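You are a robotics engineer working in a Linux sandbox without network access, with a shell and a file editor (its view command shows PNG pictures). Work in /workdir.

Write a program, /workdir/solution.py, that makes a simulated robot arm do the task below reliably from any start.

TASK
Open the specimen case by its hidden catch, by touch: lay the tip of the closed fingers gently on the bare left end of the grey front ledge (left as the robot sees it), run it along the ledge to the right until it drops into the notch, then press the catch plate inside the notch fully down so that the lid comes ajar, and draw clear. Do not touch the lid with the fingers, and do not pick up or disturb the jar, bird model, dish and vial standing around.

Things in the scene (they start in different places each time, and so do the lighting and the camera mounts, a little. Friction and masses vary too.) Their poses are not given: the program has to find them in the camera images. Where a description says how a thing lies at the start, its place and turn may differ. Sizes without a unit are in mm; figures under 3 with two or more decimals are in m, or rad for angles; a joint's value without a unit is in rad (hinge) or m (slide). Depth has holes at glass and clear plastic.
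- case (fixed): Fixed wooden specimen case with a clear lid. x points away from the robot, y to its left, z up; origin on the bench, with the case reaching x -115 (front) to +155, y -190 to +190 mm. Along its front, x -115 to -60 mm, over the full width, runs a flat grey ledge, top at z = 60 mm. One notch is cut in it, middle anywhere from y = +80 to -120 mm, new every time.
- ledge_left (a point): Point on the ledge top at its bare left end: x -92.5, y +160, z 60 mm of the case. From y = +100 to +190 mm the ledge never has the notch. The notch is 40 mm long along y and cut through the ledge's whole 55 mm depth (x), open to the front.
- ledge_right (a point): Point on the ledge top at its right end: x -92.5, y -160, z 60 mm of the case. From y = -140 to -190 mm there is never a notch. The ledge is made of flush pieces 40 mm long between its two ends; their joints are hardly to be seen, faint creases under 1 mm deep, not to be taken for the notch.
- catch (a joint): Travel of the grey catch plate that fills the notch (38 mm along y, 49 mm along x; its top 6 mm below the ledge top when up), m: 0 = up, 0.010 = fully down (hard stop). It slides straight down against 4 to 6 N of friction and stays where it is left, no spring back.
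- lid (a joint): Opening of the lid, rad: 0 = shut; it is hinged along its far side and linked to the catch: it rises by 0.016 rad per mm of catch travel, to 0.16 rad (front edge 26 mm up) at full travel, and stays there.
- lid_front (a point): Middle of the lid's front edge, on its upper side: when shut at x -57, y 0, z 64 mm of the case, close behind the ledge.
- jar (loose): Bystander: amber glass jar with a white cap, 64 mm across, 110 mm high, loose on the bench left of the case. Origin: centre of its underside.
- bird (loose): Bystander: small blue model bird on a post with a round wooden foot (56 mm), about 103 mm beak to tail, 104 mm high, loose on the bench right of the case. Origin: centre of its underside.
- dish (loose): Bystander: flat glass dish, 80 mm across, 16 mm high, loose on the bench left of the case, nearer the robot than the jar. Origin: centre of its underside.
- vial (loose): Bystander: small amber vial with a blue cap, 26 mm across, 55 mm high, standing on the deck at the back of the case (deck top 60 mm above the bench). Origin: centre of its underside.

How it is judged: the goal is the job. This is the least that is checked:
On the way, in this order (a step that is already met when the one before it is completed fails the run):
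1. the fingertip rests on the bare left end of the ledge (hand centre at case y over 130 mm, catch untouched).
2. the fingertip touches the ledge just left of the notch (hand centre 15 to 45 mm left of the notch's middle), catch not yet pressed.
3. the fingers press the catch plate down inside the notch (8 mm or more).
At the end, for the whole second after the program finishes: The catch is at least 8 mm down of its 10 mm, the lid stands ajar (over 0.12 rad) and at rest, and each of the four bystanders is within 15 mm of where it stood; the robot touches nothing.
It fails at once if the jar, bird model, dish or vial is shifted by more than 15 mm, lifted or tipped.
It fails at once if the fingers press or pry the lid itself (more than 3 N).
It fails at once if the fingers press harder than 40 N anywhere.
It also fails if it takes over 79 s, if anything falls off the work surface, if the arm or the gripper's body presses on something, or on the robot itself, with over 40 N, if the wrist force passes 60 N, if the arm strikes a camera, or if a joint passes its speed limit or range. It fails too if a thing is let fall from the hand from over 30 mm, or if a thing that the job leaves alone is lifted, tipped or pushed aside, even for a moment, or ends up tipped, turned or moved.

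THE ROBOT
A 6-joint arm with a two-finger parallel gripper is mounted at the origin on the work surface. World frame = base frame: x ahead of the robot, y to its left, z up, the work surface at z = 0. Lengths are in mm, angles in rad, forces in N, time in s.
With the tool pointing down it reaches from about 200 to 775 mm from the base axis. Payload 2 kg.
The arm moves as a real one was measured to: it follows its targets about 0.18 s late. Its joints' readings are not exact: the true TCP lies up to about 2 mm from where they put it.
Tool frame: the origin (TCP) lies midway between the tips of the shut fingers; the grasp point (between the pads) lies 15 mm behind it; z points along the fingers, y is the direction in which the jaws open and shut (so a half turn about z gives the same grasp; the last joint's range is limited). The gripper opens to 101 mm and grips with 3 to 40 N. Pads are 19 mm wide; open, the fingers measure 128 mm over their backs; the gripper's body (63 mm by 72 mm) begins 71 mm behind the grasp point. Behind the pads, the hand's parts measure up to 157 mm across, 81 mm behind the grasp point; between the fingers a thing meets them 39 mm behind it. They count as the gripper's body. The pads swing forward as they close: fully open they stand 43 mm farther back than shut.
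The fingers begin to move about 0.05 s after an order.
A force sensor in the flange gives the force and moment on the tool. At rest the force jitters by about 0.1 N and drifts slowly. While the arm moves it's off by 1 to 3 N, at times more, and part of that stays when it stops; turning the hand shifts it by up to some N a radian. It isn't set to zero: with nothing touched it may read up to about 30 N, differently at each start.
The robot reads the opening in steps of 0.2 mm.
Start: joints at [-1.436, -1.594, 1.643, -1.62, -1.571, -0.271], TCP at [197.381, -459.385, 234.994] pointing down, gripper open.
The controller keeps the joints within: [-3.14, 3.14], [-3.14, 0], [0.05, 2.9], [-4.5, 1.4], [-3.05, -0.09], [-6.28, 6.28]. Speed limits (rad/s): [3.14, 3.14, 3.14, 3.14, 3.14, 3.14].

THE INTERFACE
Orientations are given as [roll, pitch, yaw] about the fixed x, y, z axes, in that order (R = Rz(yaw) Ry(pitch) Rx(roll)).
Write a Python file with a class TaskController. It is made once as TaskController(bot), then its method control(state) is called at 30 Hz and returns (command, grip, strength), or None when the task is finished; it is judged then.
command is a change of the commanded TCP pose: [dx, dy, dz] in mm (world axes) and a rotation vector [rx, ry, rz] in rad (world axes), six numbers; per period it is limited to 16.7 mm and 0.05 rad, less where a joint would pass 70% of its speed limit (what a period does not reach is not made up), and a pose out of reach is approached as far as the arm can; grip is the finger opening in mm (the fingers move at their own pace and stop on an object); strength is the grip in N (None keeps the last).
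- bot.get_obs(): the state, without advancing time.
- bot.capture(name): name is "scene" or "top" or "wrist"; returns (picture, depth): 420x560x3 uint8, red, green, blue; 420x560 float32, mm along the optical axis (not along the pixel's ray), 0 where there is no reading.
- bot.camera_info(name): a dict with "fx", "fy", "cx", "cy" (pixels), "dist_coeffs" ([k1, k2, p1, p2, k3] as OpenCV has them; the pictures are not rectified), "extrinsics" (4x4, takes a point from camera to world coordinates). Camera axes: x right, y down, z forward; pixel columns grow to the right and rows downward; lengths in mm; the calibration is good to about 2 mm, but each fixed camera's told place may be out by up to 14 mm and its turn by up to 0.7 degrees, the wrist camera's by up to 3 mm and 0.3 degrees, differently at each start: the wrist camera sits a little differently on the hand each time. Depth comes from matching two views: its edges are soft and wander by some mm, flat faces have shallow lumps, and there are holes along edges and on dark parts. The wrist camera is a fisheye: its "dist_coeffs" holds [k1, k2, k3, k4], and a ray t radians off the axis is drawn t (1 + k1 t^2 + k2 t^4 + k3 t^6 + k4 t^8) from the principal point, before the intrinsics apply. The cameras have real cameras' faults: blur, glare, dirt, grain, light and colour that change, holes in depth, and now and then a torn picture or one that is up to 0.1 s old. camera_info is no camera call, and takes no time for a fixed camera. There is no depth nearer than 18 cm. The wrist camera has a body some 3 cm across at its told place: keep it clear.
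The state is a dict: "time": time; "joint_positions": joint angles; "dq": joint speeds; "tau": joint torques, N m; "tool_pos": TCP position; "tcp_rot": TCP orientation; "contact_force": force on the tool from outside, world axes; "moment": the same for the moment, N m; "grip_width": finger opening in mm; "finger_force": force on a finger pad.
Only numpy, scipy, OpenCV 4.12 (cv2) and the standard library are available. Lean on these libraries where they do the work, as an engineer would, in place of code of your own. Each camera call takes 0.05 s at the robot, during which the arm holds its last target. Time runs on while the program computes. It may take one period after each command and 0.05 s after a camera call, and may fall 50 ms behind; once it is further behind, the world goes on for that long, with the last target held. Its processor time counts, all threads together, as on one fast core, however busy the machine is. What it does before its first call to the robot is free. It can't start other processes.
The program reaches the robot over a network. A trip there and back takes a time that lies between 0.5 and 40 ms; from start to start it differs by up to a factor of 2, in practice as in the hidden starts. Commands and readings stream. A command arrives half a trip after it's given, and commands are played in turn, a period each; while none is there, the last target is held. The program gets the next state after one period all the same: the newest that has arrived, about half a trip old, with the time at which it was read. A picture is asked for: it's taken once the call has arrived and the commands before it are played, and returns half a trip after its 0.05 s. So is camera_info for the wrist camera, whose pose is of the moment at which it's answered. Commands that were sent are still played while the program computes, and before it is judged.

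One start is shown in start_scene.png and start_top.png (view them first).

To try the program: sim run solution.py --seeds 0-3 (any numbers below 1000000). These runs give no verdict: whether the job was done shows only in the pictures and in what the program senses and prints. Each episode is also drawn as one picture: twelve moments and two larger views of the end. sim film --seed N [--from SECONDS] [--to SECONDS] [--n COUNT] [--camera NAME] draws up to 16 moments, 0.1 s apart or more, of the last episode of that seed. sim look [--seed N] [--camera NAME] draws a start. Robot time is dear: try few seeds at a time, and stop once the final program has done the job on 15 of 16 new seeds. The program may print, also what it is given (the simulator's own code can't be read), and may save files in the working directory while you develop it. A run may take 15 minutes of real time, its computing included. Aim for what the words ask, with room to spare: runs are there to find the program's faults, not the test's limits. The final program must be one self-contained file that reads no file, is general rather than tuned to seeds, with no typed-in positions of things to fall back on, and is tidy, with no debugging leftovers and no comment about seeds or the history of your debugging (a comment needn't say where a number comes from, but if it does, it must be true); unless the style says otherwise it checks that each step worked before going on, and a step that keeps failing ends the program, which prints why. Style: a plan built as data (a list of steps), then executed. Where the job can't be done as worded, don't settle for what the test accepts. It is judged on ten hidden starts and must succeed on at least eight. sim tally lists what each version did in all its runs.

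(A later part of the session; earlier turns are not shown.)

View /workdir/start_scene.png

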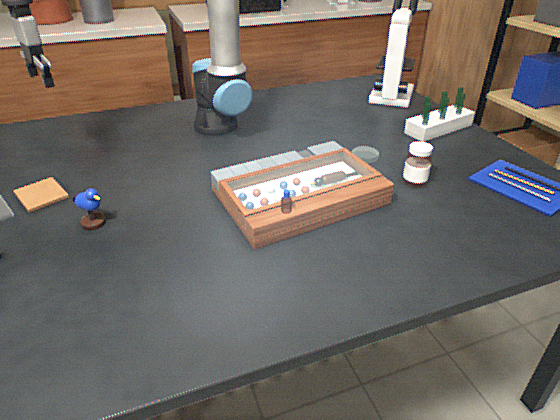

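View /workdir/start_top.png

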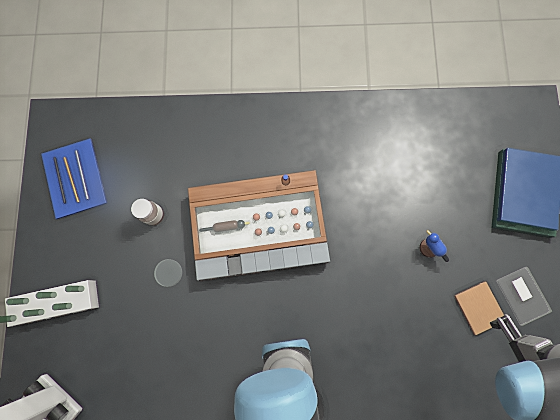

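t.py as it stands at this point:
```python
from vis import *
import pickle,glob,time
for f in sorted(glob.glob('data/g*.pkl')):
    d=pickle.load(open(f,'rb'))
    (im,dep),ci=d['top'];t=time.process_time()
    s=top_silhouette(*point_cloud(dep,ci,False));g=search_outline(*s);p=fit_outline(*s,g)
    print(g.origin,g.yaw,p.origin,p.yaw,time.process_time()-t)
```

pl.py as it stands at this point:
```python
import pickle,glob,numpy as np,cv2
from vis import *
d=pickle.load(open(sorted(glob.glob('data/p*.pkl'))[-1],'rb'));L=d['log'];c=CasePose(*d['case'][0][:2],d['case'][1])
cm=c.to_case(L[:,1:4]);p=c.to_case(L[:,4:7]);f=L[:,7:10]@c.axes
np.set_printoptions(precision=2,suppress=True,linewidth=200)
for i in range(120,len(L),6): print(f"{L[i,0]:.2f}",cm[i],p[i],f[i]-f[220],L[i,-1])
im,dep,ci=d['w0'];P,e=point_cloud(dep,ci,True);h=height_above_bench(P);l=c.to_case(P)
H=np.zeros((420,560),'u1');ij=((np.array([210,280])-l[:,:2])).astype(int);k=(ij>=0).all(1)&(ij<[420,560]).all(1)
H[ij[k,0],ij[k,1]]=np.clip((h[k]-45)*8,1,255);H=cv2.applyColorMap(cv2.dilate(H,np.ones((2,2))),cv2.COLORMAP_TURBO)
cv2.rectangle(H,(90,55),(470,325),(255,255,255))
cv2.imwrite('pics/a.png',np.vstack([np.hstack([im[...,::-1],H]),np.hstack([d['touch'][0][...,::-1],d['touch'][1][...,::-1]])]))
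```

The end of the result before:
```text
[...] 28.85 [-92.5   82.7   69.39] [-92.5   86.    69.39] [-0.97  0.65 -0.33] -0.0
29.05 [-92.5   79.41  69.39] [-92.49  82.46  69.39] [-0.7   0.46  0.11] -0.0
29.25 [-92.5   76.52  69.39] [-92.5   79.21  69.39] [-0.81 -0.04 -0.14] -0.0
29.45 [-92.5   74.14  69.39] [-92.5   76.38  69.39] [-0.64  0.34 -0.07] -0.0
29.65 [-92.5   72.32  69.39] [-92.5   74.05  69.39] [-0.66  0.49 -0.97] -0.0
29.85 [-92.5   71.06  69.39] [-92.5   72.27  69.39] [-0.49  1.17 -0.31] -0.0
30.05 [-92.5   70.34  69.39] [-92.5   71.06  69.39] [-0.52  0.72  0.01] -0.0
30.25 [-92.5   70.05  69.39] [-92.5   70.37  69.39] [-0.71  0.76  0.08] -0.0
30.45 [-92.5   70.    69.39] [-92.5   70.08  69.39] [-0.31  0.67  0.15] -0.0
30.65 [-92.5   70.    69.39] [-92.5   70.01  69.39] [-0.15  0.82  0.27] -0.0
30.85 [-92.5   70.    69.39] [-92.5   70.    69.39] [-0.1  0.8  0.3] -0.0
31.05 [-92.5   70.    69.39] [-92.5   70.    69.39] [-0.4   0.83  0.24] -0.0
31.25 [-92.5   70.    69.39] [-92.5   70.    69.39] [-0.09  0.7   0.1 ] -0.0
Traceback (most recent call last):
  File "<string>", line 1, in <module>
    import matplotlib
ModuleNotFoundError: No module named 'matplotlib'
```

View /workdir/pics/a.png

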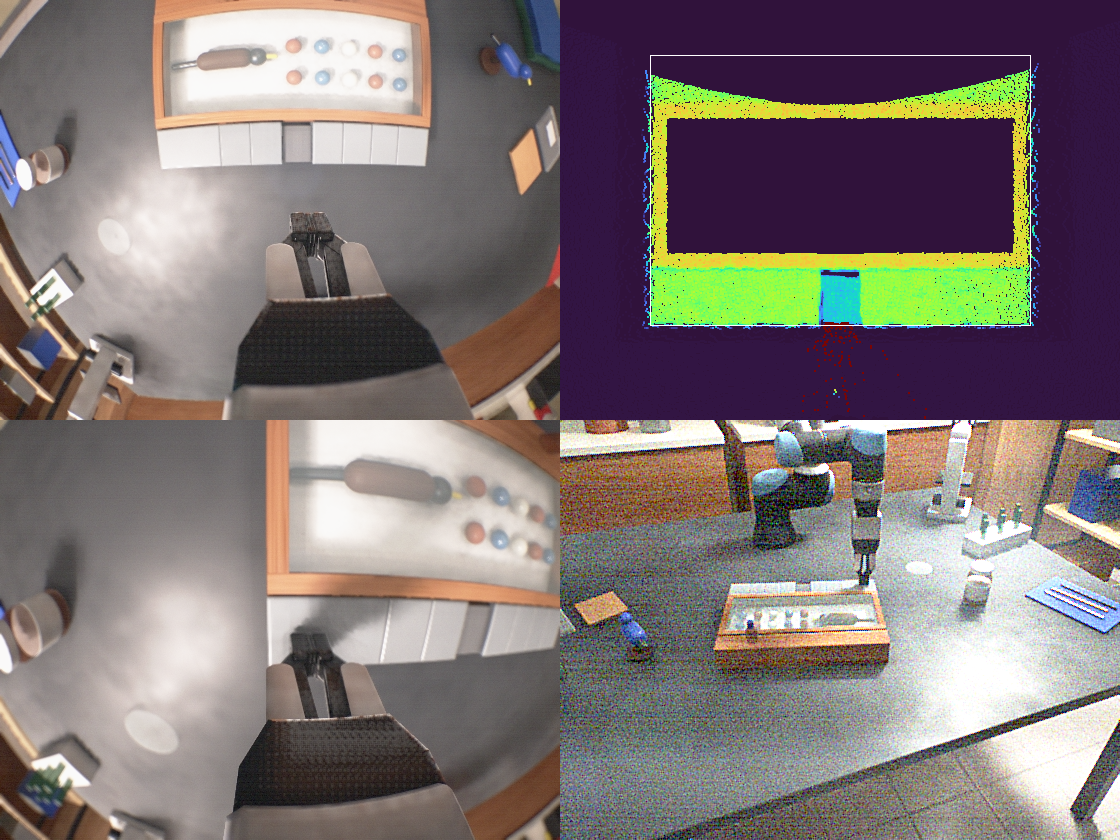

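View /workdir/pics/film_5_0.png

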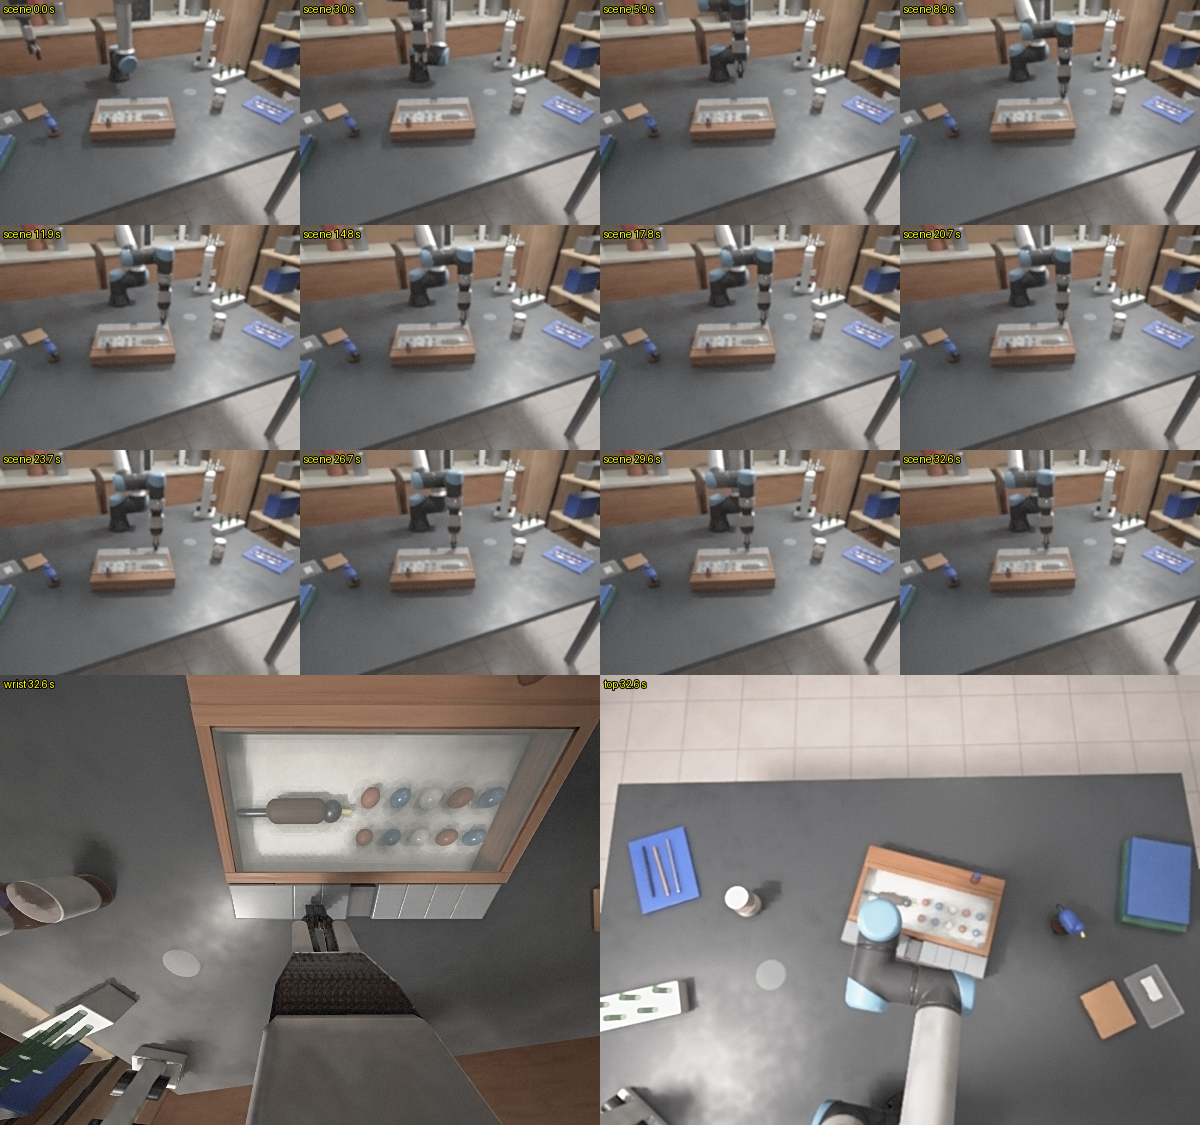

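```bash
cd /workdir; cat > head.txt <<'E'
"""Open the specimen case by its hidden catch.

The cameras locate the case and confirm at the end that the lid is ajar. The notch is found,
and the catch pressed, by touch. The hand points down with its shut jaws in line with the
ledge, so that its narrow side faces the lid. Units: mm, rad, N, s.
"""
from collections import Counter, deque, namedtuple

import cv2
import numpy as np
from scipy.optimize import least_squares
from scipy.spatial.transform import Rotation
from scipy.special import expit

PERIOD = 1 / 30
ATTEMPTS = 3
GRIP_STRENGTH = 20.0

# The case, in its own frame.
CASE_X = (-115.0, 155.0)
CASE_HALF_WIDTH = 190.0
LEDGE_TOP = 60.0
TRACK_X = -92.5               # line along which the fingertip runs
TRACK_Y = (160.0, -140.0)     # its start and end
NOTCH_LENGTH = 40.0
CATCH_BOTTOM = 16.0           # depth of the fully pressed plate below the ledge top
LID_THICKNESS = 4.0           # height of the shut lid over the ledge
LID_LENGTH = 163.0            # hinge to front edge
LID_AJAR = 0.12
VIEWPOINT = (-130.0, 0.0, 220.0)

# Touch.
HOVER = 6.0                   # gap over the ledge from which the fingertip feels its way down
DROP = 3.0                    # sinking this far below the ledge means the notch, not a crease
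FEEL_SPEED = 1.5
SLIDE_SPEED = 12.0
TOUCH_FORCE = 2.5
SLIDE_FORCE = 4.5
SNAG_FORCE = 13.0
HARD_STOP_FORCE = 12.0        # well over the catch's friction
ABORT_FORCE = 28.0
FORCE_GAIN = 0.12             # mm/s per N; low, since the contact is stiff and the arm lags

RIGHT = np.array([0.0, -1.0, 0.0])
DOWN = np.array([0.0, 0.0, -1.0])

# A step names a TaskController method, and the step to go back to if it fails (None: itself).
Step = namedtuple("Step", "name action args back_to", defaults=((), None))

PLAN = [
    Step("find the case", "find_case"),
    Step("go to the viewpoint", "go_to", (VIEWPOINT,)),
    Step("measure the case", "measure_case", back_to="find the case"),
    Step("go over the left end", "go_to", ((TRACK_X, TRACK_Y[0], LEDGE_TOP + 40),)),
    Step("lay the tip on the ledge", "touch_ledge", back_to="go over the left end"),
    Step("run along to the notch", "slide_to_notch", back_to="go over the left end"),
    Step("feel the notch's far wall", "feel_far_wall", back_to="go over the left end"),
    Step("centre in the notch", "centre_in_notch"),
    Step("press the catch", "press_catch", back_to="centre in the notch"),
    Step("lift out", "lift_clear"),
    Step("draw clear", "go_to", (VIEWPOINT,)),
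    Step("check the lid", "check_lid", back_to="centre in the notch"),
]


class StepFailed(Exception):
    """A step's own check showed that it did not work."""


E
cat > tail.txt <<'E'


def lid_opening(points, case):
    """The lid's angle, from how high the front bar of its frame stands over the ledge."""
    x, y, z = case.to_case(points).T
    on_case = (np.abs(y) < CASE_HALF_WIDTH - 30) & (z > LEDGE_TOP - 10) & (z < LEDGE_TOP + 50)
    ledge = z[on_case & (np.abs(x - TRACK_X) < 15)]
    bar = z[on_case & (x > -54) & (x < -44)]
    if min(len(ledge), len(bar)) < 100:
        raise StepFailed("the lid's front edge is not in the picture")
    return (np.median(bar) - np.median(ledge) - LID_THICKNESS) / LID_LENGTH


class TaskController:
    """Runs PLAN. Its steps are generators that yield one command per control period."""

    def __init__(self, bot):
        self.bot = bot
        self.state = bot.get_obs()
        self.target = np.array(self.state["tool_pos"], float)
        self.target_turn = Rotation.from_euler("xyz", self.state["tcp_rot"])
        self.readings = deque(maxlen=10)
        self.force_zero = np.array(self.state["contact_force"], float)
        self.case = None
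        self.ledge_z = LEDGE_TOP
        self.drop_y = None
        self.notch_y = None
        self.commands = self.execute(PLAN)

    def control(self, state):
        self.state = state
        self.readings.append(state["contact_force"])
        command = next(self.commands, None)
        if command is None:
            return None
        self.target = self.target + command[:3]
        self.target_turn = Rotation.from_rotvec(command[3:]) * self.target_turn
        return command, 0.0, GRIP_STRENGTH

    def execute(self, plan):
        names = [step.name for step in plan]
        failures = Counter()
        index = 0
        while index < len(plan):
            step = plan[index]
            try:
                yield from getattr(self, step.action)(*step.args)
                index += 1
            except StepFailed as reason:
                failures[step.name] += 1
                print(f"'{step.name}' failed: {reason}")
                yield from self.lift_clear()
                if failures[step.name] == ATTEMPTS:
                    print(f"Giving up: '{step.name}' failed {ATTEMPTS} times.")
                    return
                index = names.index(step.back_to or step.name)
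        print("The case is open.")

    # ---- Sensing, in the case's frame ----

    @property
    def tip(self):
        return self.case.to_case(self.state["tool_pos"])

    @property
    def tip_target(self):
        return self.case.to_case(self.target)

    @property
    def force(self):
        return (np.mean(list(self.readings)[-2:], axis=0) - self.force_zero) @ self.case.axes

    def zero_force(self):
        """Take the sensor's zero; the hand must be free."""
        yield from self.wait(self.readings.maxlen * PERIOD)
        self.force_zero = np.mean(self.readings, axis=0)

    def look(self, camera):
        _, depth = self.bot.capture(camera)
        return point_cloud(depth, self.bot.camera_info(camera), fisheye=camera == "wrist")

    def look_until_agreed(self, measure, tolerance):
        """Mean of two wrist measurements that agree, which keeps a torn picture from counting."""
        results, reason = [], "the pictures disagree"
        for _ in range(5):
            yield from self.wait(PERIOD)
            try:
                result = np.array(measure(*self.look("wrist")))
            except StepFailed as error:
                reason = error
                continue
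            for earlier in results:
                if np.all(np.abs(result - earlier) < tolerance):
                    return (result + earlier) / 2
            results.append(result)
        raise StepFailed(reason)

    # ---- Motion, in the case's frame ----

    def wait(self, seconds):
        for _ in range(round(seconds / PERIOD)):
            yield np.zeros(6)

    def shift(self, offset, turn=(0, 0, 0), guarded=True):
        """Move the target for one period."""
        if guarded and np.linalg.norm(self.force) > ABORT_FORCE:
            raise StepFailed(f"unexpected force of {np.linalg.norm(self.force):.0f} N")
        yield np.concatenate([self.case.axes @ offset, turn])

    def glide(self, goal, speed, guarded=True):
        """Smooth straight move at a mean speed, turning the hand square to the case on the way."""
        offset = np.asarray(goal) - self.tip_target
        square = Rotation.from_euler("xyz", [np.pi, 0, self.case.yaw])
        turn = (square * self.target_turn.inv()).as_rotvec()
        duration = max(np.linalg.norm(offset) / speed, np.linalg.norm(turn) / 0.5, 0.5)
        phase = np.linspace(0, np.pi, round(duration / PERIOD) + 1)
        for share in np.diff(-np.cos(phase) / 2):
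            yield from self.shift(offset * share, turn * share, guarded)
        yield from self.wait(0.4)

    def feel(self, direction, reach, threshold=TOUCH_FORCE, speed=FEEL_SPEED):
        """Creep on until something pushes back. Returns whether it did within reach."""
        for _ in range(round(reach / (speed * PERIOD))):
            if -self.force @ direction > threshold:
                yield from self.halt(direction)
                return True
            yield from self.shift(direction * speed * PERIOD)
        return False

    def halt(self, direction, keep=0.0):
        """Take back the target's lead over the lagging arm, but for `keep`, so that it stops short."""
        lead = (self.tip_target - self.tip) @ direction
        yield from self.shift(-direction * max(lead - keep, 0.0), guarded=False)

    def bear_on_ledge(self, speed):
        """One period of holding the sliding force while moving right."""
        sink = FORCE_GAIN * (SLIDE_FORCE - self.force[2])
        yield from self.shift((RIGHT * speed + DOWN * sink) * PERIOD)

    def settle_on_ledge(self):
        """Bring the force up to the sliding force. Returns whether something bears the tip."""
        borne = 0
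        for _ in range(round(2.0 / PERIOD)):
            yield from self.bear_on_ledge(0.0)
            borne = borne + 1 if abs(self.force[2] - SLIDE_FORCE) < 1.0 else 0
            if borne * PERIOD > 0.3:
                return True
        return False

    def sink_until_borne(self, floor):
        """Lower the tip until it rests on something. Returns False if it gets down to `floor` instead."""
        for _ in range(ATTEMPTS):
            if not (yield from self.feel(DOWN, self.tip_target[2] - floor)):
                return False
            if (yield from self.settle_on_ledge()):
                return True
        raise StepFailed("the force on the fingertip does not settle")

    # ---- Steps ----

    def find_case(self):
        yield from self.wait(PERIOD)
        silhouette = top_silhouette(*self.look("top"))
        rough = search_outline(*silhouette)
        # On a second try the arm may hide edges from this camera; the wrist camera checks them.
        self.case = fit_outline(*silhouette, rough)

    def go_to(self, goal):
        yield from self.glide(goal, speed=140.0)
        yield from self.zero_force()
        miss = np.linalg.norm(self.tip - goal)
        if miss > 2.0:
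            self.target = np.array(self.state["tool_pos"], float)
            self.target_turn = Rotation.from_euler("xyz", self.state["tcp_rot"])
            raise StepFailed(f"the hand stopped {miss:.0f} mm from its goal")

    def measure_case(self):
        def measure(points, eye):
            pose = fit_outline(*top_silhouette(points, eye), self.case)
            return [*pose.origin[:2], pose.yaw]

        self.case = CasePose(*(yield from self.look_until_agreed(measure, [2.0, 2.0, 0.01])))

    def touch_ledge(self):
        if self.state["grip_width"] > 2.0:
            raise StepFailed("the fingers are not shut")
        yield from self.glide([*self.tip_target[:2], LEDGE_TOP + HOVER], speed=30.0)
        yield from self.zero_force()
        if not (yield from self.sink_until_borne(LEDGE_TOP - HOVER)):
            raise StepFailed("there is no ledge under the fingertip")
        self.ledge_z = self.tip[2]
        if self.ledge_z > LEDGE_TOP + LID_THICKNESS:
            raise StepFailed(f"contact at z = {self.ledge_z:.1f} mm is too high for the ledge")
        yield from self.wait(0.3)

    def slide_to_notch(self):
        """Slide under light force; wherever the support goes, stop and see whether the tip drops."""
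        while True:
            yield from self.slide_while_borne()
            if not (yield from self.sink_until_borne(self.ledge_z - DROP)):
                break
        yield from self.wait(0.3)
        self.drop_y = self.tip[1]
        print(f"The fingertip dropped at case y = {self.drop_y:.1f} mm.")

    def slide_while_borne(self):
        """Run right until the ledge stops bearing the tip, or until the tip snags."""
        heights = deque([self.tip[2]], maxlen=15)
        speed, unborne = 0.0, 0
        while unborne < 3:
            if self.tip[1] < TRACK_Y[1]:
                raise StepFailed("the ledge's right end was reached without a drop")
            if self.force[1] > SNAG_FORCE:
                yield from self.halt(RIGHT)
                yield from self.glide(self.tip_target - 4 * RIGHT, speed=8.0)
                break
            speed = min(speed + SLIDE_SPEED * PERIOD, SLIDE_SPEED)
            yield from self.bear_on_ledge(speed)
            heights.append(self.tip[2])
            unborne = unborne + 1 if self.force[2] < SLIDE_FORCE / 2 and speed == SLIDE_SPEED else 0
        self.ledge_z = np.median(heights)

    def feel_far_wall(self):
        """The notch's middle is taken halfway between where the tip dropped and where it meets the wall."""
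        yield from self.zero_force()
        if not (yield from self.feel(RIGHT, NOTCH_LENGTH * 0.6, speed=2 * FEEL_SPEED)):
            raise StepFailed("the hollow has no far wall, so it is not the notch")
        self.notch_y = (self.drop_y + self.tip[1]) / 2
        print(f"The far wall stopped it at y = {self.tip[1]:.1f} mm.")

    def centre_in_notch(self):
        yield from self.glide([TRACK_X, self.notch_y, self.tip_target[2]], speed=20.0)
        yield from self.glide([TRACK_X, self.notch_y, self.ledge_z - DROP], speed=20.0)
        if np.linalg.norm(self.force) > 2 * TOUCH_FORCE:
            raise StepFailed("the fingertip is not free in the notch")
        yield from self.zero_force()

    def press_catch(self):
        brisk_reach = self.tip_target[2] - (self.ledge_z - CATCH_BOTTOM + 2.0)
        stopped = yield from self.feel(DOWN, brisk_reach, HARD_STOP_FORCE, speed=3.0)
        if not stopped:
            stopped = yield from self.feel(DOWN, 5.0, HARD_STOP_FORCE, speed=1.0)
        depth = self.ledge_z - self.tip[2]
        if not stopped or depth < CATCH_BOTTOM - 1.2:
            raise StepFailed(f"no hard stop at the catch's full travel (tip {depth:.1f} mm below the ledge)")
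        print(f"The catch met its stop {depth:.1f} mm below the ledge.")

    def lift_clear(self):
        """Straight up, to over the height of the open lid."""
        if self.case is not None:
            x, y, z = self.tip_target
            yield from self.glide([x, y, max(z, LEDGE_TOP + 50)], speed=40.0, guarded=False)

    def check_lid(self):
        opening = yield from self.look_until_agreed(lambda points, _: lid_opening(points, self.case), 0.01)
        if opening < LID_AJAR:
            raise StepFailed(f"the lid is open by only {opening:.2f} rad")
        print(f"The lid stands ajar by {opening:.2f} rad.")
E
(cat head.txt; sed -n '/^#VIS/,/^#END/p' vis.py | grep -v '^#'; cat tail.txt) > solution.py
python3 - <<'E'
s=open('solution.py').read()
s=s.replace('''        rough = search_outline(*silhouette)
        # On a second try the arm may hide edges from this camera; the wrist camera checks them.
        self.case = fit_outline(*silhouette, rough)
''','''        self.case = fit_outline(*silhouette, search_outline(*silhouette))
''').replace('"measure_case", back_to="find the case")','"measure_case")')
open('solution.py','w').write(s)
E
cat > dbg.txt <<'E'

import pickle,time
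_T=TaskController
class TaskController(_T):
    def control(s,st):
        if not hasattr(s,'log'): s.log=[]; s.pics=[]
        r=super().control(st)
        if s.case is not None:
            g=s.commands; n=''
            try: n=g.gi_yieldfrom.__name__
            except Exception: pass
            s.log.append((n,[st['time'],*s.tip_target,*s.tip,*s.force,(st['tool_pos'][2])]))
        if r is None: pickle.dump((s.log,s.pics,s.case.origin,s.case.yaw),open('data/r%d.pkl'%time.time_ns(),'wb'))
        return r
    def look(s,c):
        r=super().look(c); s.pics.append((c,r[0].astype('f4'),r[1])); return r
E
cat > plot.py <<'E'
import pickle,glob,sys,numpy as np,cv2,itertools
fs=sorted(glob.glob('data/r*.pkl'))[-int(sys.argv[1]):];rows=[]
for f in fs:
    log,pics,o,yaw=pickle.load(open(f,'rb'));L=np.array([l[1] for l in log]);N=[l[0] for l in log]
    im=np.full((330,1600,3),255,'u1');X=L[:,0]*25
    for v in range(-10,25,5): cv2.line(im,(0,230-v*10),(1600,230-v*10),(200,200,200) if v else (100,100,100))
    for y,c in ((L[:,7],(200,200,0)),(L[:,8],(0,160,0)),(L[:,9],(0,0,255)),(L[:,6]-45,(255,0,0))):
        cv2.polylines(im,[np.c_[X,np.clip(230-y*10,0,330)].astype('i4')],False,c)
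    print(f,o.round(),round(yaw,2));i=0;t=''
    for n,g in itertools.groupby(N):
        k=len(list(g));S=L[i:i+k];i+=k
        if n in('touch_ledge','slide_to_notch','feel_far_wall','press_catch','centre_in_notch'): t+=f" {n}:{np.linalg.norm(S[:,7:10],axis=1).max():.1f}N"
        cv2.line(im,(int(S[0,0]*25),0),(int(S[0,0]*25),330),(200,200,200))
    print(t);rows.append(im)
cv2.imwrite('pics/a.png',np.vstack(rows))
E
cat solution.py dbg.txt > dbg.py; sim run dbg.py --seeds 0-2; python3 plot.py 3
```

View /workdir/pics/a.png

```text
seed 0: ran (67.69 s, 0.35 s of it while the program computed)
  peaks (forces smoothed over 0.04 s; joint_speed as a share of its limit): {'wrist_N': 15.0, 'joint_speed': 0.18}
  printed:
    The fingertip dropped at case y = -0.0 mm.
    The far wall stopped it at y = -7.3 mm.
    'press the catch' failed: no hard stop at the catch's full travel (tip 14.0 mm below the ledge)
    'press the catch' failed: no hard stop at the catch's full travel (tip 14.0 mm below the ledge)
    'press the catch' failed: no hard stop at the catch's full travel (tip 14.0 mm below the ledge)
    Giving up: 'press the catch' failed 3 times.
seed 1: ran (68.86 s, 0.35 s of it while the program computed)
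  peaks (forces smoothed over 0.04 s; joint_speed as a share of its limit): {'wrist_N': 16.06, 'joint_speed': 0.21}
  printed:
    The fingertip dropped at case y = -2.4 mm.
    The far wall stopped it at y = -9.7 mm.
    'press the catch' failed: no hard stop at the catch's full travel (tip 14.0 mm below the ledge)
    'press the catch' failed: no hard stop at the catch's full travel (tip 14.0 mm below the ledge)
    'press the catch' failed: no hard stop at the catch's full travel (tip 14.0 mm below the ledge)
    Giving up: 'press the catch' failed 3 times.
seed 2: ran (79.04 s, 0.4 s of it while the program computed)
  peaks (forces smoothed over 0.04 s; joint_speed as a share of its limit): {'wrist_N': 14.81, 'joint_speed': 0.18}
  printed:
    The fingertip dropped at case y = -118.0 mm.
    The far wall stopped it at y = -125.4 mm.
    'press the catch' failed: no hard stop at the catch's full travel (tip 14.1 mm below the ledge)
    'press the catch' failed: no hard stop at the catch's full travel (tip 14.1 mm below the ledge)
    'press the catch' failed: no hard stop at the catch's full travel (tip 14.1 mm below the ledge)
    Giving up: 'press the catch' failed 3 times.
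seed 0 drawn, picture: /workdir/pics/film_8_0.png
seed 1 drawn, picture: /workdir/pics/film_8_1.png
seed 2 drawn, picture: /workdir/pics/film_8_2.png
3 run
data/r1799223188661012273.pkl [514. -46.   0.] -0.28
 touch_ledge:4.9N slide_to_notch:8.6N feel_far_wall:3.1N centre_in_notch:4.3N press_catch:13.7N centre_in_notch:2.1N press_catch:13.3N centre_in_notch:1.6N press_catch:13.5N
data/r1799223188725395449.pkl [513. 148.   0.] 0.28
 touch_ledge:5.5N slide_to_notch:8.3N feel_far_wall:3.1N centre_in_notch:4.2N press_catch:13.6N centre_in_notch:1.8N press_catch:14.2N centre_in_notch:2.3N press_catch:13.5N
data/r1799223196266778413.pkl [589.  33.   0.] -0.24
 touch_ledge:4.7N slide_to_notch:8.2N feel_far_wall:3.1N centre_in_notch:4.1N press_catch:13.9N centre_in_notch:1.9N press_catch:13.8N centre_in_notch:1.5N press_catch:14.0N
```

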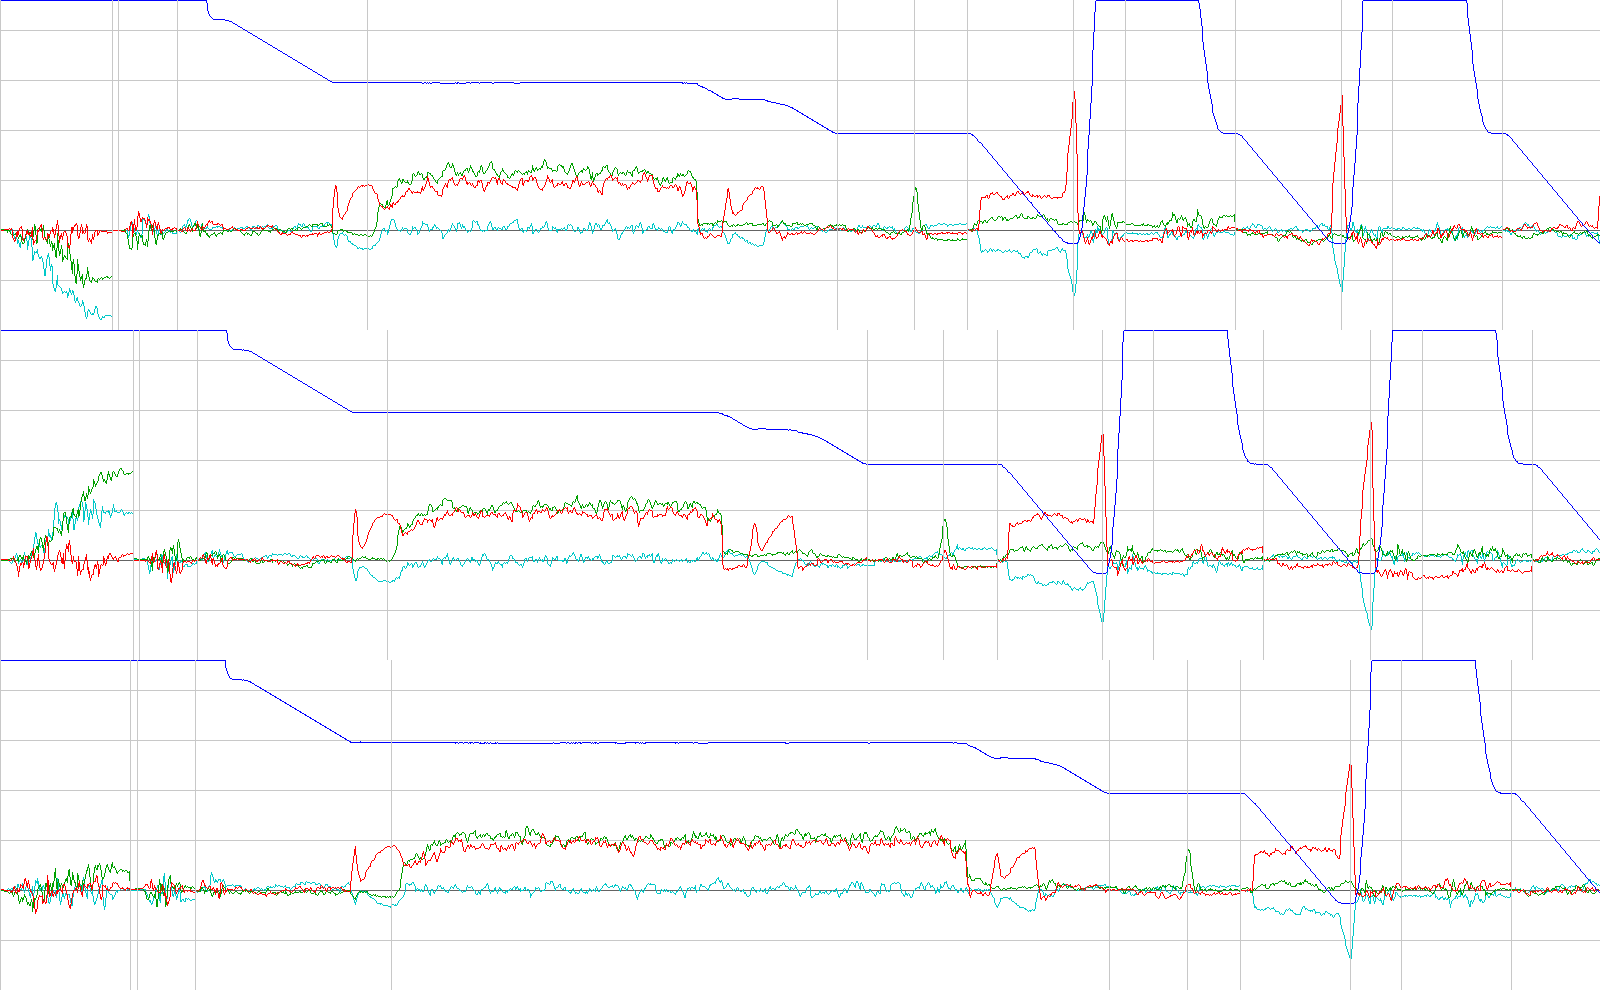

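```bash
cd /workdir; cat > t.py <<'E'
import pickle,glob,numpy as np
from solution import *
np.set_printoptions(precision=2,suppress=True,linewidth=200)
fs=sorted(glob.glob('data/r*.pkl'))
log,pics,o,yaw=pickle.load(open(fs[0],'rb'))
for n,l in log[::3]:
    if 27<l[0]<32 or 36<l[0]<37 or 38.5<l[0]<39.5 or 42.3<l[0]<43.2: print(n,np.array(l)[[0,2,3,5,6,7,8,9]])
for f in fs:
    log,pics,o,yaw=pickle.load(open(f,'rb'));c=CasePose(*o[:2],yaw);l=c.to_case(pics[1][1]);k=(abs(l[:,0]+90)<15)&(abs(l[:,1])<180)&(l[:,2]>45)&(l[:,2]<70)
    z=np.median(l[k,2]);y=l[k&(l[:,2]<z-3.5),1];print(z,np.percentile(y,[5,50,95]),lid_opening(pics[1][1],c))
E
python3 t.py; sim film --seed 0 --from 27 --to 44 --n 6 --camera wrist
```

View /workdir/pics/film_8_0.png

```text
slide_to_notch [27.08 17.   59.38 20.21 59.73  0.54  5.4   4.2 ]
slide_to_notch [27.18 15.8  59.38 18.99 59.73  0.62  5.4   4.32]
slide_to_notch [27.28 14.6  59.37 17.74 59.7   0.82  5.45  3.46]
slide_to_notch [27.38 13.4  59.36 16.57 59.7   0.58  5.4   3.62]
slide_to_notch [27.48 12.2  59.36 15.38 59.7   0.38  5.6   4.82]
slide_to_notch [27.58 11.   59.36 14.19 59.69  0.1   5.82  4.61]
slide_to_notch [27.68  9.8  59.36 12.97 59.69 -0.15  5.23  4.02]
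slide_to_notch [27.78  8.6  59.36 11.76 59.68 -0.15  5.08  4.32]
slide_to_notch [27.88  7.4  59.34 10.44 59.64 -0.44  2.92  2.24]
slide_to_notch [27.98  7.   59.23  8.89 59.44 -0.24  0.4   0.02]
slide_to_notch [28.08  7.   59.08  7.79 59.33  0.16  0.5  -0.35]
slide_to_notch [28.18  7.   58.93  7.28 59.22  0.1   0.65 -0.87]
slide_to_notch [28.28  7.   58.78  7.1  59.09 -0.18  0.55 -0.74]
slide_to_notch [28.38  7.   58.63  7.03 58.95  0.15  0.57 -0.58]
slide_to_notch [28.48  7.   58.48  7.01 58.8   0.09  0.63 -0.56]
slide_to_notch [28.58  7.   58.33  7.   58.65  0.42  0.62 -0.8 ]
slide_to_notch [28.68  7.   58.18  7.   58.51  0.56  0.76 -0.58]
slide_to_notch [28.78  7.   58.03  7.   58.35  0.27  0.85 -0.52]
slide_to_notch [28.88  7.   57.88  7.   58.22  0.15  0.86 -0.09]
slide_to_notch [28.98  7.   57.73  7.   58.12 -0.39  0.86  1.65]
slide_to_notch [29.08  7.   58.06  6.99 58.04 -1.3   0.68  3.5 ]
slide_to_notch [29.18  7.   58.05  6.99 58.05 -1.33  0.38  3.55]
slide_to_notch [29.28  7.   58.03  6.98 58.11 -0.75  0.37  1.82]
slide_to_notch [29.38  7.   57.99  6.98 58.12 -0.32  0.43  1.54]
slide_to_notch [29.48  7.   57.96  6.98 58.11 -0.49  0.49  1.62]
slide_to_notch [29.58  7.   57.92  6.99 58.1  -0.68  0.49  1.85]
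slide_to_notch [29.68  7.   57.89  6.99 58.08 -0.73  0.48  2.1 ]
slide_to_notch [29.78  7.   57.87  6.99 58.07 -0.94  0.6   2.7 ]
slide_to_notch [29.88  7.   57.85  6.99 58.05 -1.08  0.61  3.05]
slide_to_notch [29.98  7.   57.84  6.99 58.04 -1.24  0.61  3.47]
slide_to_notch [30.08  7.   57.83  6.99 58.03 -1.39  0.62  3.69]
slide_to_notch [30.18  7.   57.82  6.99 58.02 -1.53  0.41  4.09]
slide_to_notch [30.28  7.   57.82  6.99 58.02 -1.65  0.58  4.16]
slide_to_notch [30.38  6.92 57.81  6.99 58.02 -1.59  0.59  4.05]
slide_to_notch [30.48  6.72 57.81  6.99 58.01 -1.59  0.61  4.35]
slide_to_notch [30.58  6.4  57.8   6.91 58.   -1.07  0.45  3.56]
slide_to_notch [30.68  5.96 57.77  6.71 57.94  0.23  0.7   0.79]
slide_to_notch [30.78  5.4  57.72  6.4  57.82 -0.    1.   -0.2 ]
slide_to_notch [30.88  4.72 57.66  5.98 57.77  0.3   0.74  0.04]
slide_to_notch [30.98  3.92 57.61  5.44 57.72  0.09  0.43  0.19]
slide_to_notch [31.08  3.   57.55  4.79 57.66  0.27  0.43 -0.38]
slide_to_notch [31.18  1.96 57.49  4.01 57.61  0.47  0.56 -0.16]
slide_to_notch [31.28  0.8  57.43  3.11 57.56  0.84  0.99 -1.06]
slide_to_notch [31.38 -0.   57.34  2.09 57.5   0.52  0.65 -0.7 ]
slide_to_notch [31.48 -0.   57.19  1.02 57.43  0.22  0.45 -0.35]
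slide_to_notch [31.58 -0.   57.04  0.39 57.34  0.06  0.49 -0.48]
slide_to_notch [31.68 -0.   56.89  0.14 57.2   0.11  0.48 -0.39]
slide_to_notch [31.78 -0.   56.74  0.05 57.06  0.08  0.67 -0.42]
slide_to_notch [31.88 -0.   56.59  0.02 56.91  0.18  0.71 -0.37]
slide_to_notch [31.98 -0.   56.44  0.01 56.77  0.25  0.57 -0.38]
feel_far_wall [36.08 -6.8  54.64 -6.15 54.64  0.04 -0.28  0.08]
feel_far_wall [36.18 -7.1  54.64 -6.45 54.64  0.06 -0.17 -0.08]
feel_far_wall [36.28 -7.4  54.64 -6.75 54.64  0.29  0.04 -0.34]
feel_far_wall [36.38 -7.7  54.64 -7.03 54.64 -0.03  0.09 -0.54]
feel_far_wall [36.48 -8.   54.64 -7.15 54.64  0.03  1.84 -0.34]
centre_in_notch [36.58 -7.19 54.64 -7.25 54.64  0.08  3.75  0.1 ]
centre_in_notch [36.68 -6.63 54.64 -7.16 54.64 -0.21  3.58 -0.14]
centre_in_notch [36.78 -5.62 54.64 -7.01 54.64 -0.36  1.46 -0.28]
centre_in_notch [36.88 -4.53 54.64 -6.58 54.64 -0.1   0.1  -0.19]
centre_in_notch [36.98 -3.78 54.64 -5.69 54.63  0.42  0.4  -0.37]
centre_in_notch [38.58 -3.63 54.63 -3.63 54.63  0.57 -0.92 -0.26]
centre_in_notch [38.68 -3.63 54.63 -3.63 54.63  0.67 -0.94 -0.32]
press_catch [38.78 -3.63 54.33 -3.63 54.63  0.07 -0.01 -0.07]
press_catch [38.88 -3.63 54.03 -3.63 54.55  0.03 -0.18 -0.08]
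press_catch [38.98 -3.63 53.73 -3.62 54.33  0.17  0.61 -0.04]
press_catch [39.08 -3.63 53.43 -3.63 54.07 -0.19  0.6   0.14]
press_catch [39.18 -3.63 53.13 -3.63 53.78 -0.97  0.97  1.11]
press_catch [39.28 -3.63 52.83 -3.63 53.57 -2.16  0.7   3.28]
press_catch [39.38 -3.63 52.53 -3.63 53.28 -2.09  0.98  3.24]
press_catch [39.48 -3.63 52.23 -3.63 52.99 -2.14  0.71  3.42]
press_catch [42.38 -3.63 43.6  -3.63 44.3  -2.11  0.53  3.27]
press_catch [42.48 -3.63 43.5  -3.63 44.01 -1.84  0.51  3.37]
press_catch [42.58 -3.63 43.4  -3.63 43.8  -2.06  0.58  3.79]
press_catch [42.68 -3.63 43.3  -3.63 43.71 -3.12  0.53  6.44]
press_catch [42.78 -3.63 43.2  -3.63 43.67 -4.47  0.79  8.94]
press_catch [42.88 -3.63 43.1  -3.63 43.65 -5.57  0.78 11.53]
lift_clear [42.98 -3.63 43.9  -3.63 43.62 -6.57  0.81 13.8 ]
lift_clear [43.08 -3.63 45.26 -3.63 43.7  -3.31  0.68  6.06]
lift_clear [43.18 -3.63 47.74 -3.62 44.1  -0.15  0.9  -0.3 ]
61.51343536376953 [-18.71  -0.56  17.57] 0.0003834589858727952
60.97334289550783 [-18.08   0.2   18.45] -0.002250999029428681
59.691753387451186 [-137.88 -120.87 -103.82] -0.0012302164651133531
picture: /workdir/pics/part_0_0.png
```

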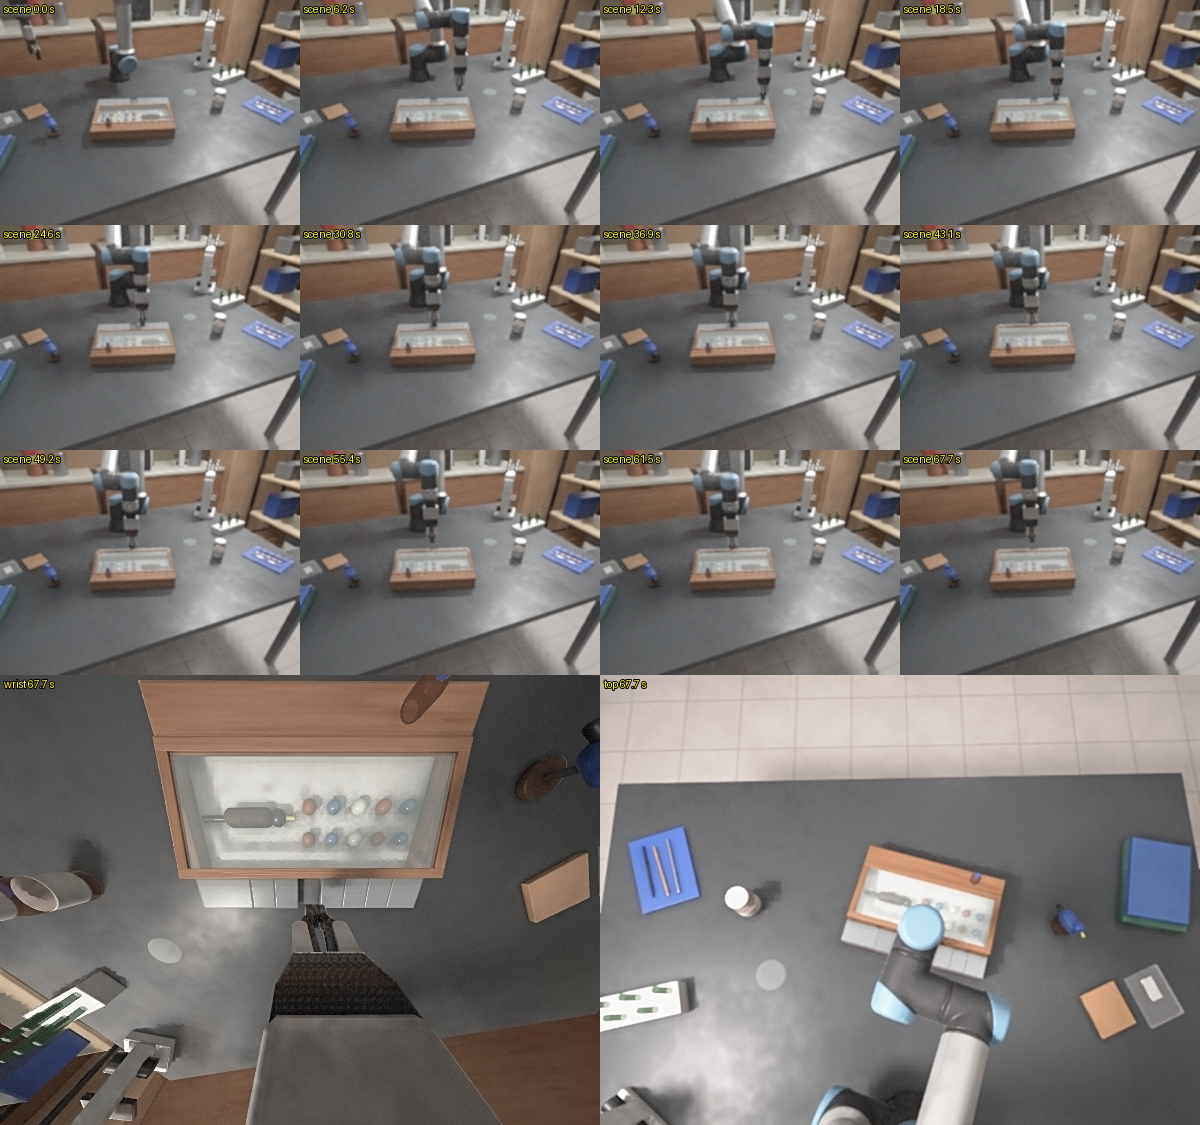

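```bash
cd /workdir; python3 - <<'E'
s=open('solution.py').read()
def rep(a,b):
    global s
    assert s.count(a)==1,a
    s=s.replace(a,b)
rep('''FEEL_SPEED = 1.5
''','''SIDE_PLAY = 7.0               # room on each side of the shut fingers in the middle of the notch
RUN_ON = 6.0                  # travel without support before stopping, to clear the tip's bevel
FEEL_SPEED = 1.5
''')
rep('''        self.ledge_z = LEDGE_TOP
        self.drop_y = None
''','''        self.ledge_heights = deque(maxlen=60)
''')
rep('''    def zero_force(self):''','''    @property
    def ledge_z(self):
        """Height of the ledge where the tip last bore on it, as the arm's own readings have it."""
        return np.median(self.ledge_heights)

    def zero_force(self):''')
rep('''        self.ledge_z = self.tip[2]
        if self.ledge_z > LEDGE_TOP + LID_THICKNESS:
            raise StepFailed(f"contact at z = {self.ledge_z:.1f} mm is too high for the ledge")
''','''        if self.tip[2] > LEDGE_TOP + LID_THICKNESS:
            raise StepFailed(f"contact at z = {self.tip[2]:.1f} mm is too high for the ledge")
        self.ledge_heights.append(self.tip[2])
''')
a=s.index('        yield from self.wait(0.3)\n        self.drop_y');b=s.index('    def centre_in_notch')
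s=s[:a]+'''        yield from self.wait(0.3)
        print(f"The fingertip dropped at case y = {self.tip[1]:.1f} mm.")

    def feel_far_wall(self):
        yield from self.zero_force()
        if not (yield from self.feel(RIGHT, 2.5 * SIDE_PLAY, speed=2 * FEEL_SPEED)):
            raise StepFailed("the hollow has no far wall, so it is not the notch")
        self.notch_y = self.tip[1] + SIDE_PLAY
        print(f"The notch's middle is at case y = {self.notch_y:.1f} mm.")

'''+s[b:]
rep('''    # ---- Steps ----
''','''    def slide_while_borne(self):
        """Run right until the ledge has stopped bearing the tip, or until the tip snags."""
        needed = round(RUN_ON / (SLIDE_SPEED * PERIOD))
        unborne = deque(maxlen=needed + 5)
        speed = 0.0
        while sum(unborne) < needed:
            if self.tip[1] < TRACK_Y[1]:
                raise StepFailed("the ledge's right end was reached without a drop")
            if self.force[1] > SNAG_FORCE:
                yield from self.halt(RIGHT)
                yield from self.glide(self.tip_target - SIDE_PLAY * RIGHT, speed=SLIDE_SPEED)
                return
            speed = min(speed + SLIDE_SPEED * PERIOD, SLIDE_SPEED)
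            yield from self.bear_on_ledge(speed)
            unborne.append(self.force[2] < SLIDE_FORCE / 2)
            if not unborne[-1]:
                self.ledge_heights.append(self.tip[2])

    # ---- Steps ----
''')
rep('NOTCH_LENGTH = 40.0\n','')
rep('''direction, keep=0.0):
        """Take back the target's lead over the lagging arm, but for `keep`, so that it stops short."""''','''direction):
        """Take back the target's lead over the lagging arm, so that it stops short."""''')
rep('max(lead - keep, 0.0)','max(lead, 0.0)')
rep('''            yield from self.glide([x, y, max(z, LEDGE_TOP + 50)], speed=40.0, guarded=False)
''','''            yield from self.glide([x, y, max(z, LEDGE_TOP + 50)], speed=40.0, guarded=False)
        yield from self.zero_force()
''')
open('solution.py','w').write(s)
E
cat solution.py dbg.txt > dbg.py; sim run dbg.py --seeds 2-5; python3 plot.py 4
```

View /workdir/pics/a.png

```text
seed 2: ran (59.29 s, 0.46 s of it while the program computed)
  peaks (forces smoothed over 0.04 s; joint_speed as a share of its limit): {'wrist_N': 14.02, 'joint_speed': 0.18}
  printed:
    The fingertip dropped at case y = -115.8 mm.
    The notch's middle is at case y = -118.4 mm.
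    The catch met its stop 16.1 mm below the ledge.
    The lid stands ajar by 0.15 rad.
    The case is open.
seed 3: ran (47.96 s, 0.42 s of it while the program computed)
  peaks (forces smoothed over 0.04 s; joint_speed as a share of its limit): {'wrist_N': 13.16, 'joint_speed': 0.17}
  printed:
    The fingertip dropped at case y = 1.8 mm.
    The notch's middle is at case y = -0.7 mm.
    The catch met its stop 16.1 mm below the ledge.
    The lid stands ajar by 0.15 rad.
    The case is open.
seed 4: ran (45.13 s, 0.37 s of it while the program computed)
  peaks (forces smoothed over 0.04 s; joint_speed as a share of its limit): {'wrist_N': 14.68, 'joint_speed': 0.17}
  printed:
    The fingertip dropped at case y = 41.4 mm.
    The notch's middle is at case y = 39.2 mm.
    The catch met its stop 16.1 mm below the ledge.
    The lid stands ajar by 0.15 rad.
    The case is open.
seed 5: ran (59.89 s, 0.38 s of it while the program computed)
  peaks (forces smoothed over 0.04 s; joint_speed as a share of its limit): {'wrist_N': 13.83, 'joint_speed': 0.2}
  printed:
    The fingertip dropped at case y = -116.6 mm.
    The notch's middle is at case y = -118.7 mm.
    The catch met its stop 16.1 mm below the ledge.
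    The lid stands ajar by 0.15 rad.
    The case is open.
seed 2 drawn, picture: /workdir/pics/film_12_2.png
seed 3 drawn, picture: /workdir/pics/film_12_3.png
seed 4 drawn, picture: /workdir/pics/film_12_4.png
seed 5 drawn, picture: /workdir/pics/film_12_5.png
4 run
data/r1799223295145354436.pkl [594. -32.   0.] -0.24
 touch_ledge:4.9N slide_to_notch:7.6N feel_far_wall:3.2N centre_in_notch:3.8N press_catch:13.5N
data/r1799223297461987133.pkl [570. -63.   0.] 0.06
 touch_ledge:5.6N slide_to_notch:7.7N feel_far_wall:2.7N centre_in_notch:3.6N press_catch:13.4N
data/r1799223303519029445.pkl [589.  33.   0.] -0.24
 touch_ledge:4.7N slide_to_notch:8.2N feel_far_wall:3.0N centre_in_notch:4.0N press_catch:13.8N
data/r1799223306727204780.pkl [590. 154.   0.] -0.12
 touch_ledge:5.1N slide_to_notch:7.9N feel_far_wall:2.9N centre_in_notch:4.0N press_catch:13.5N
```

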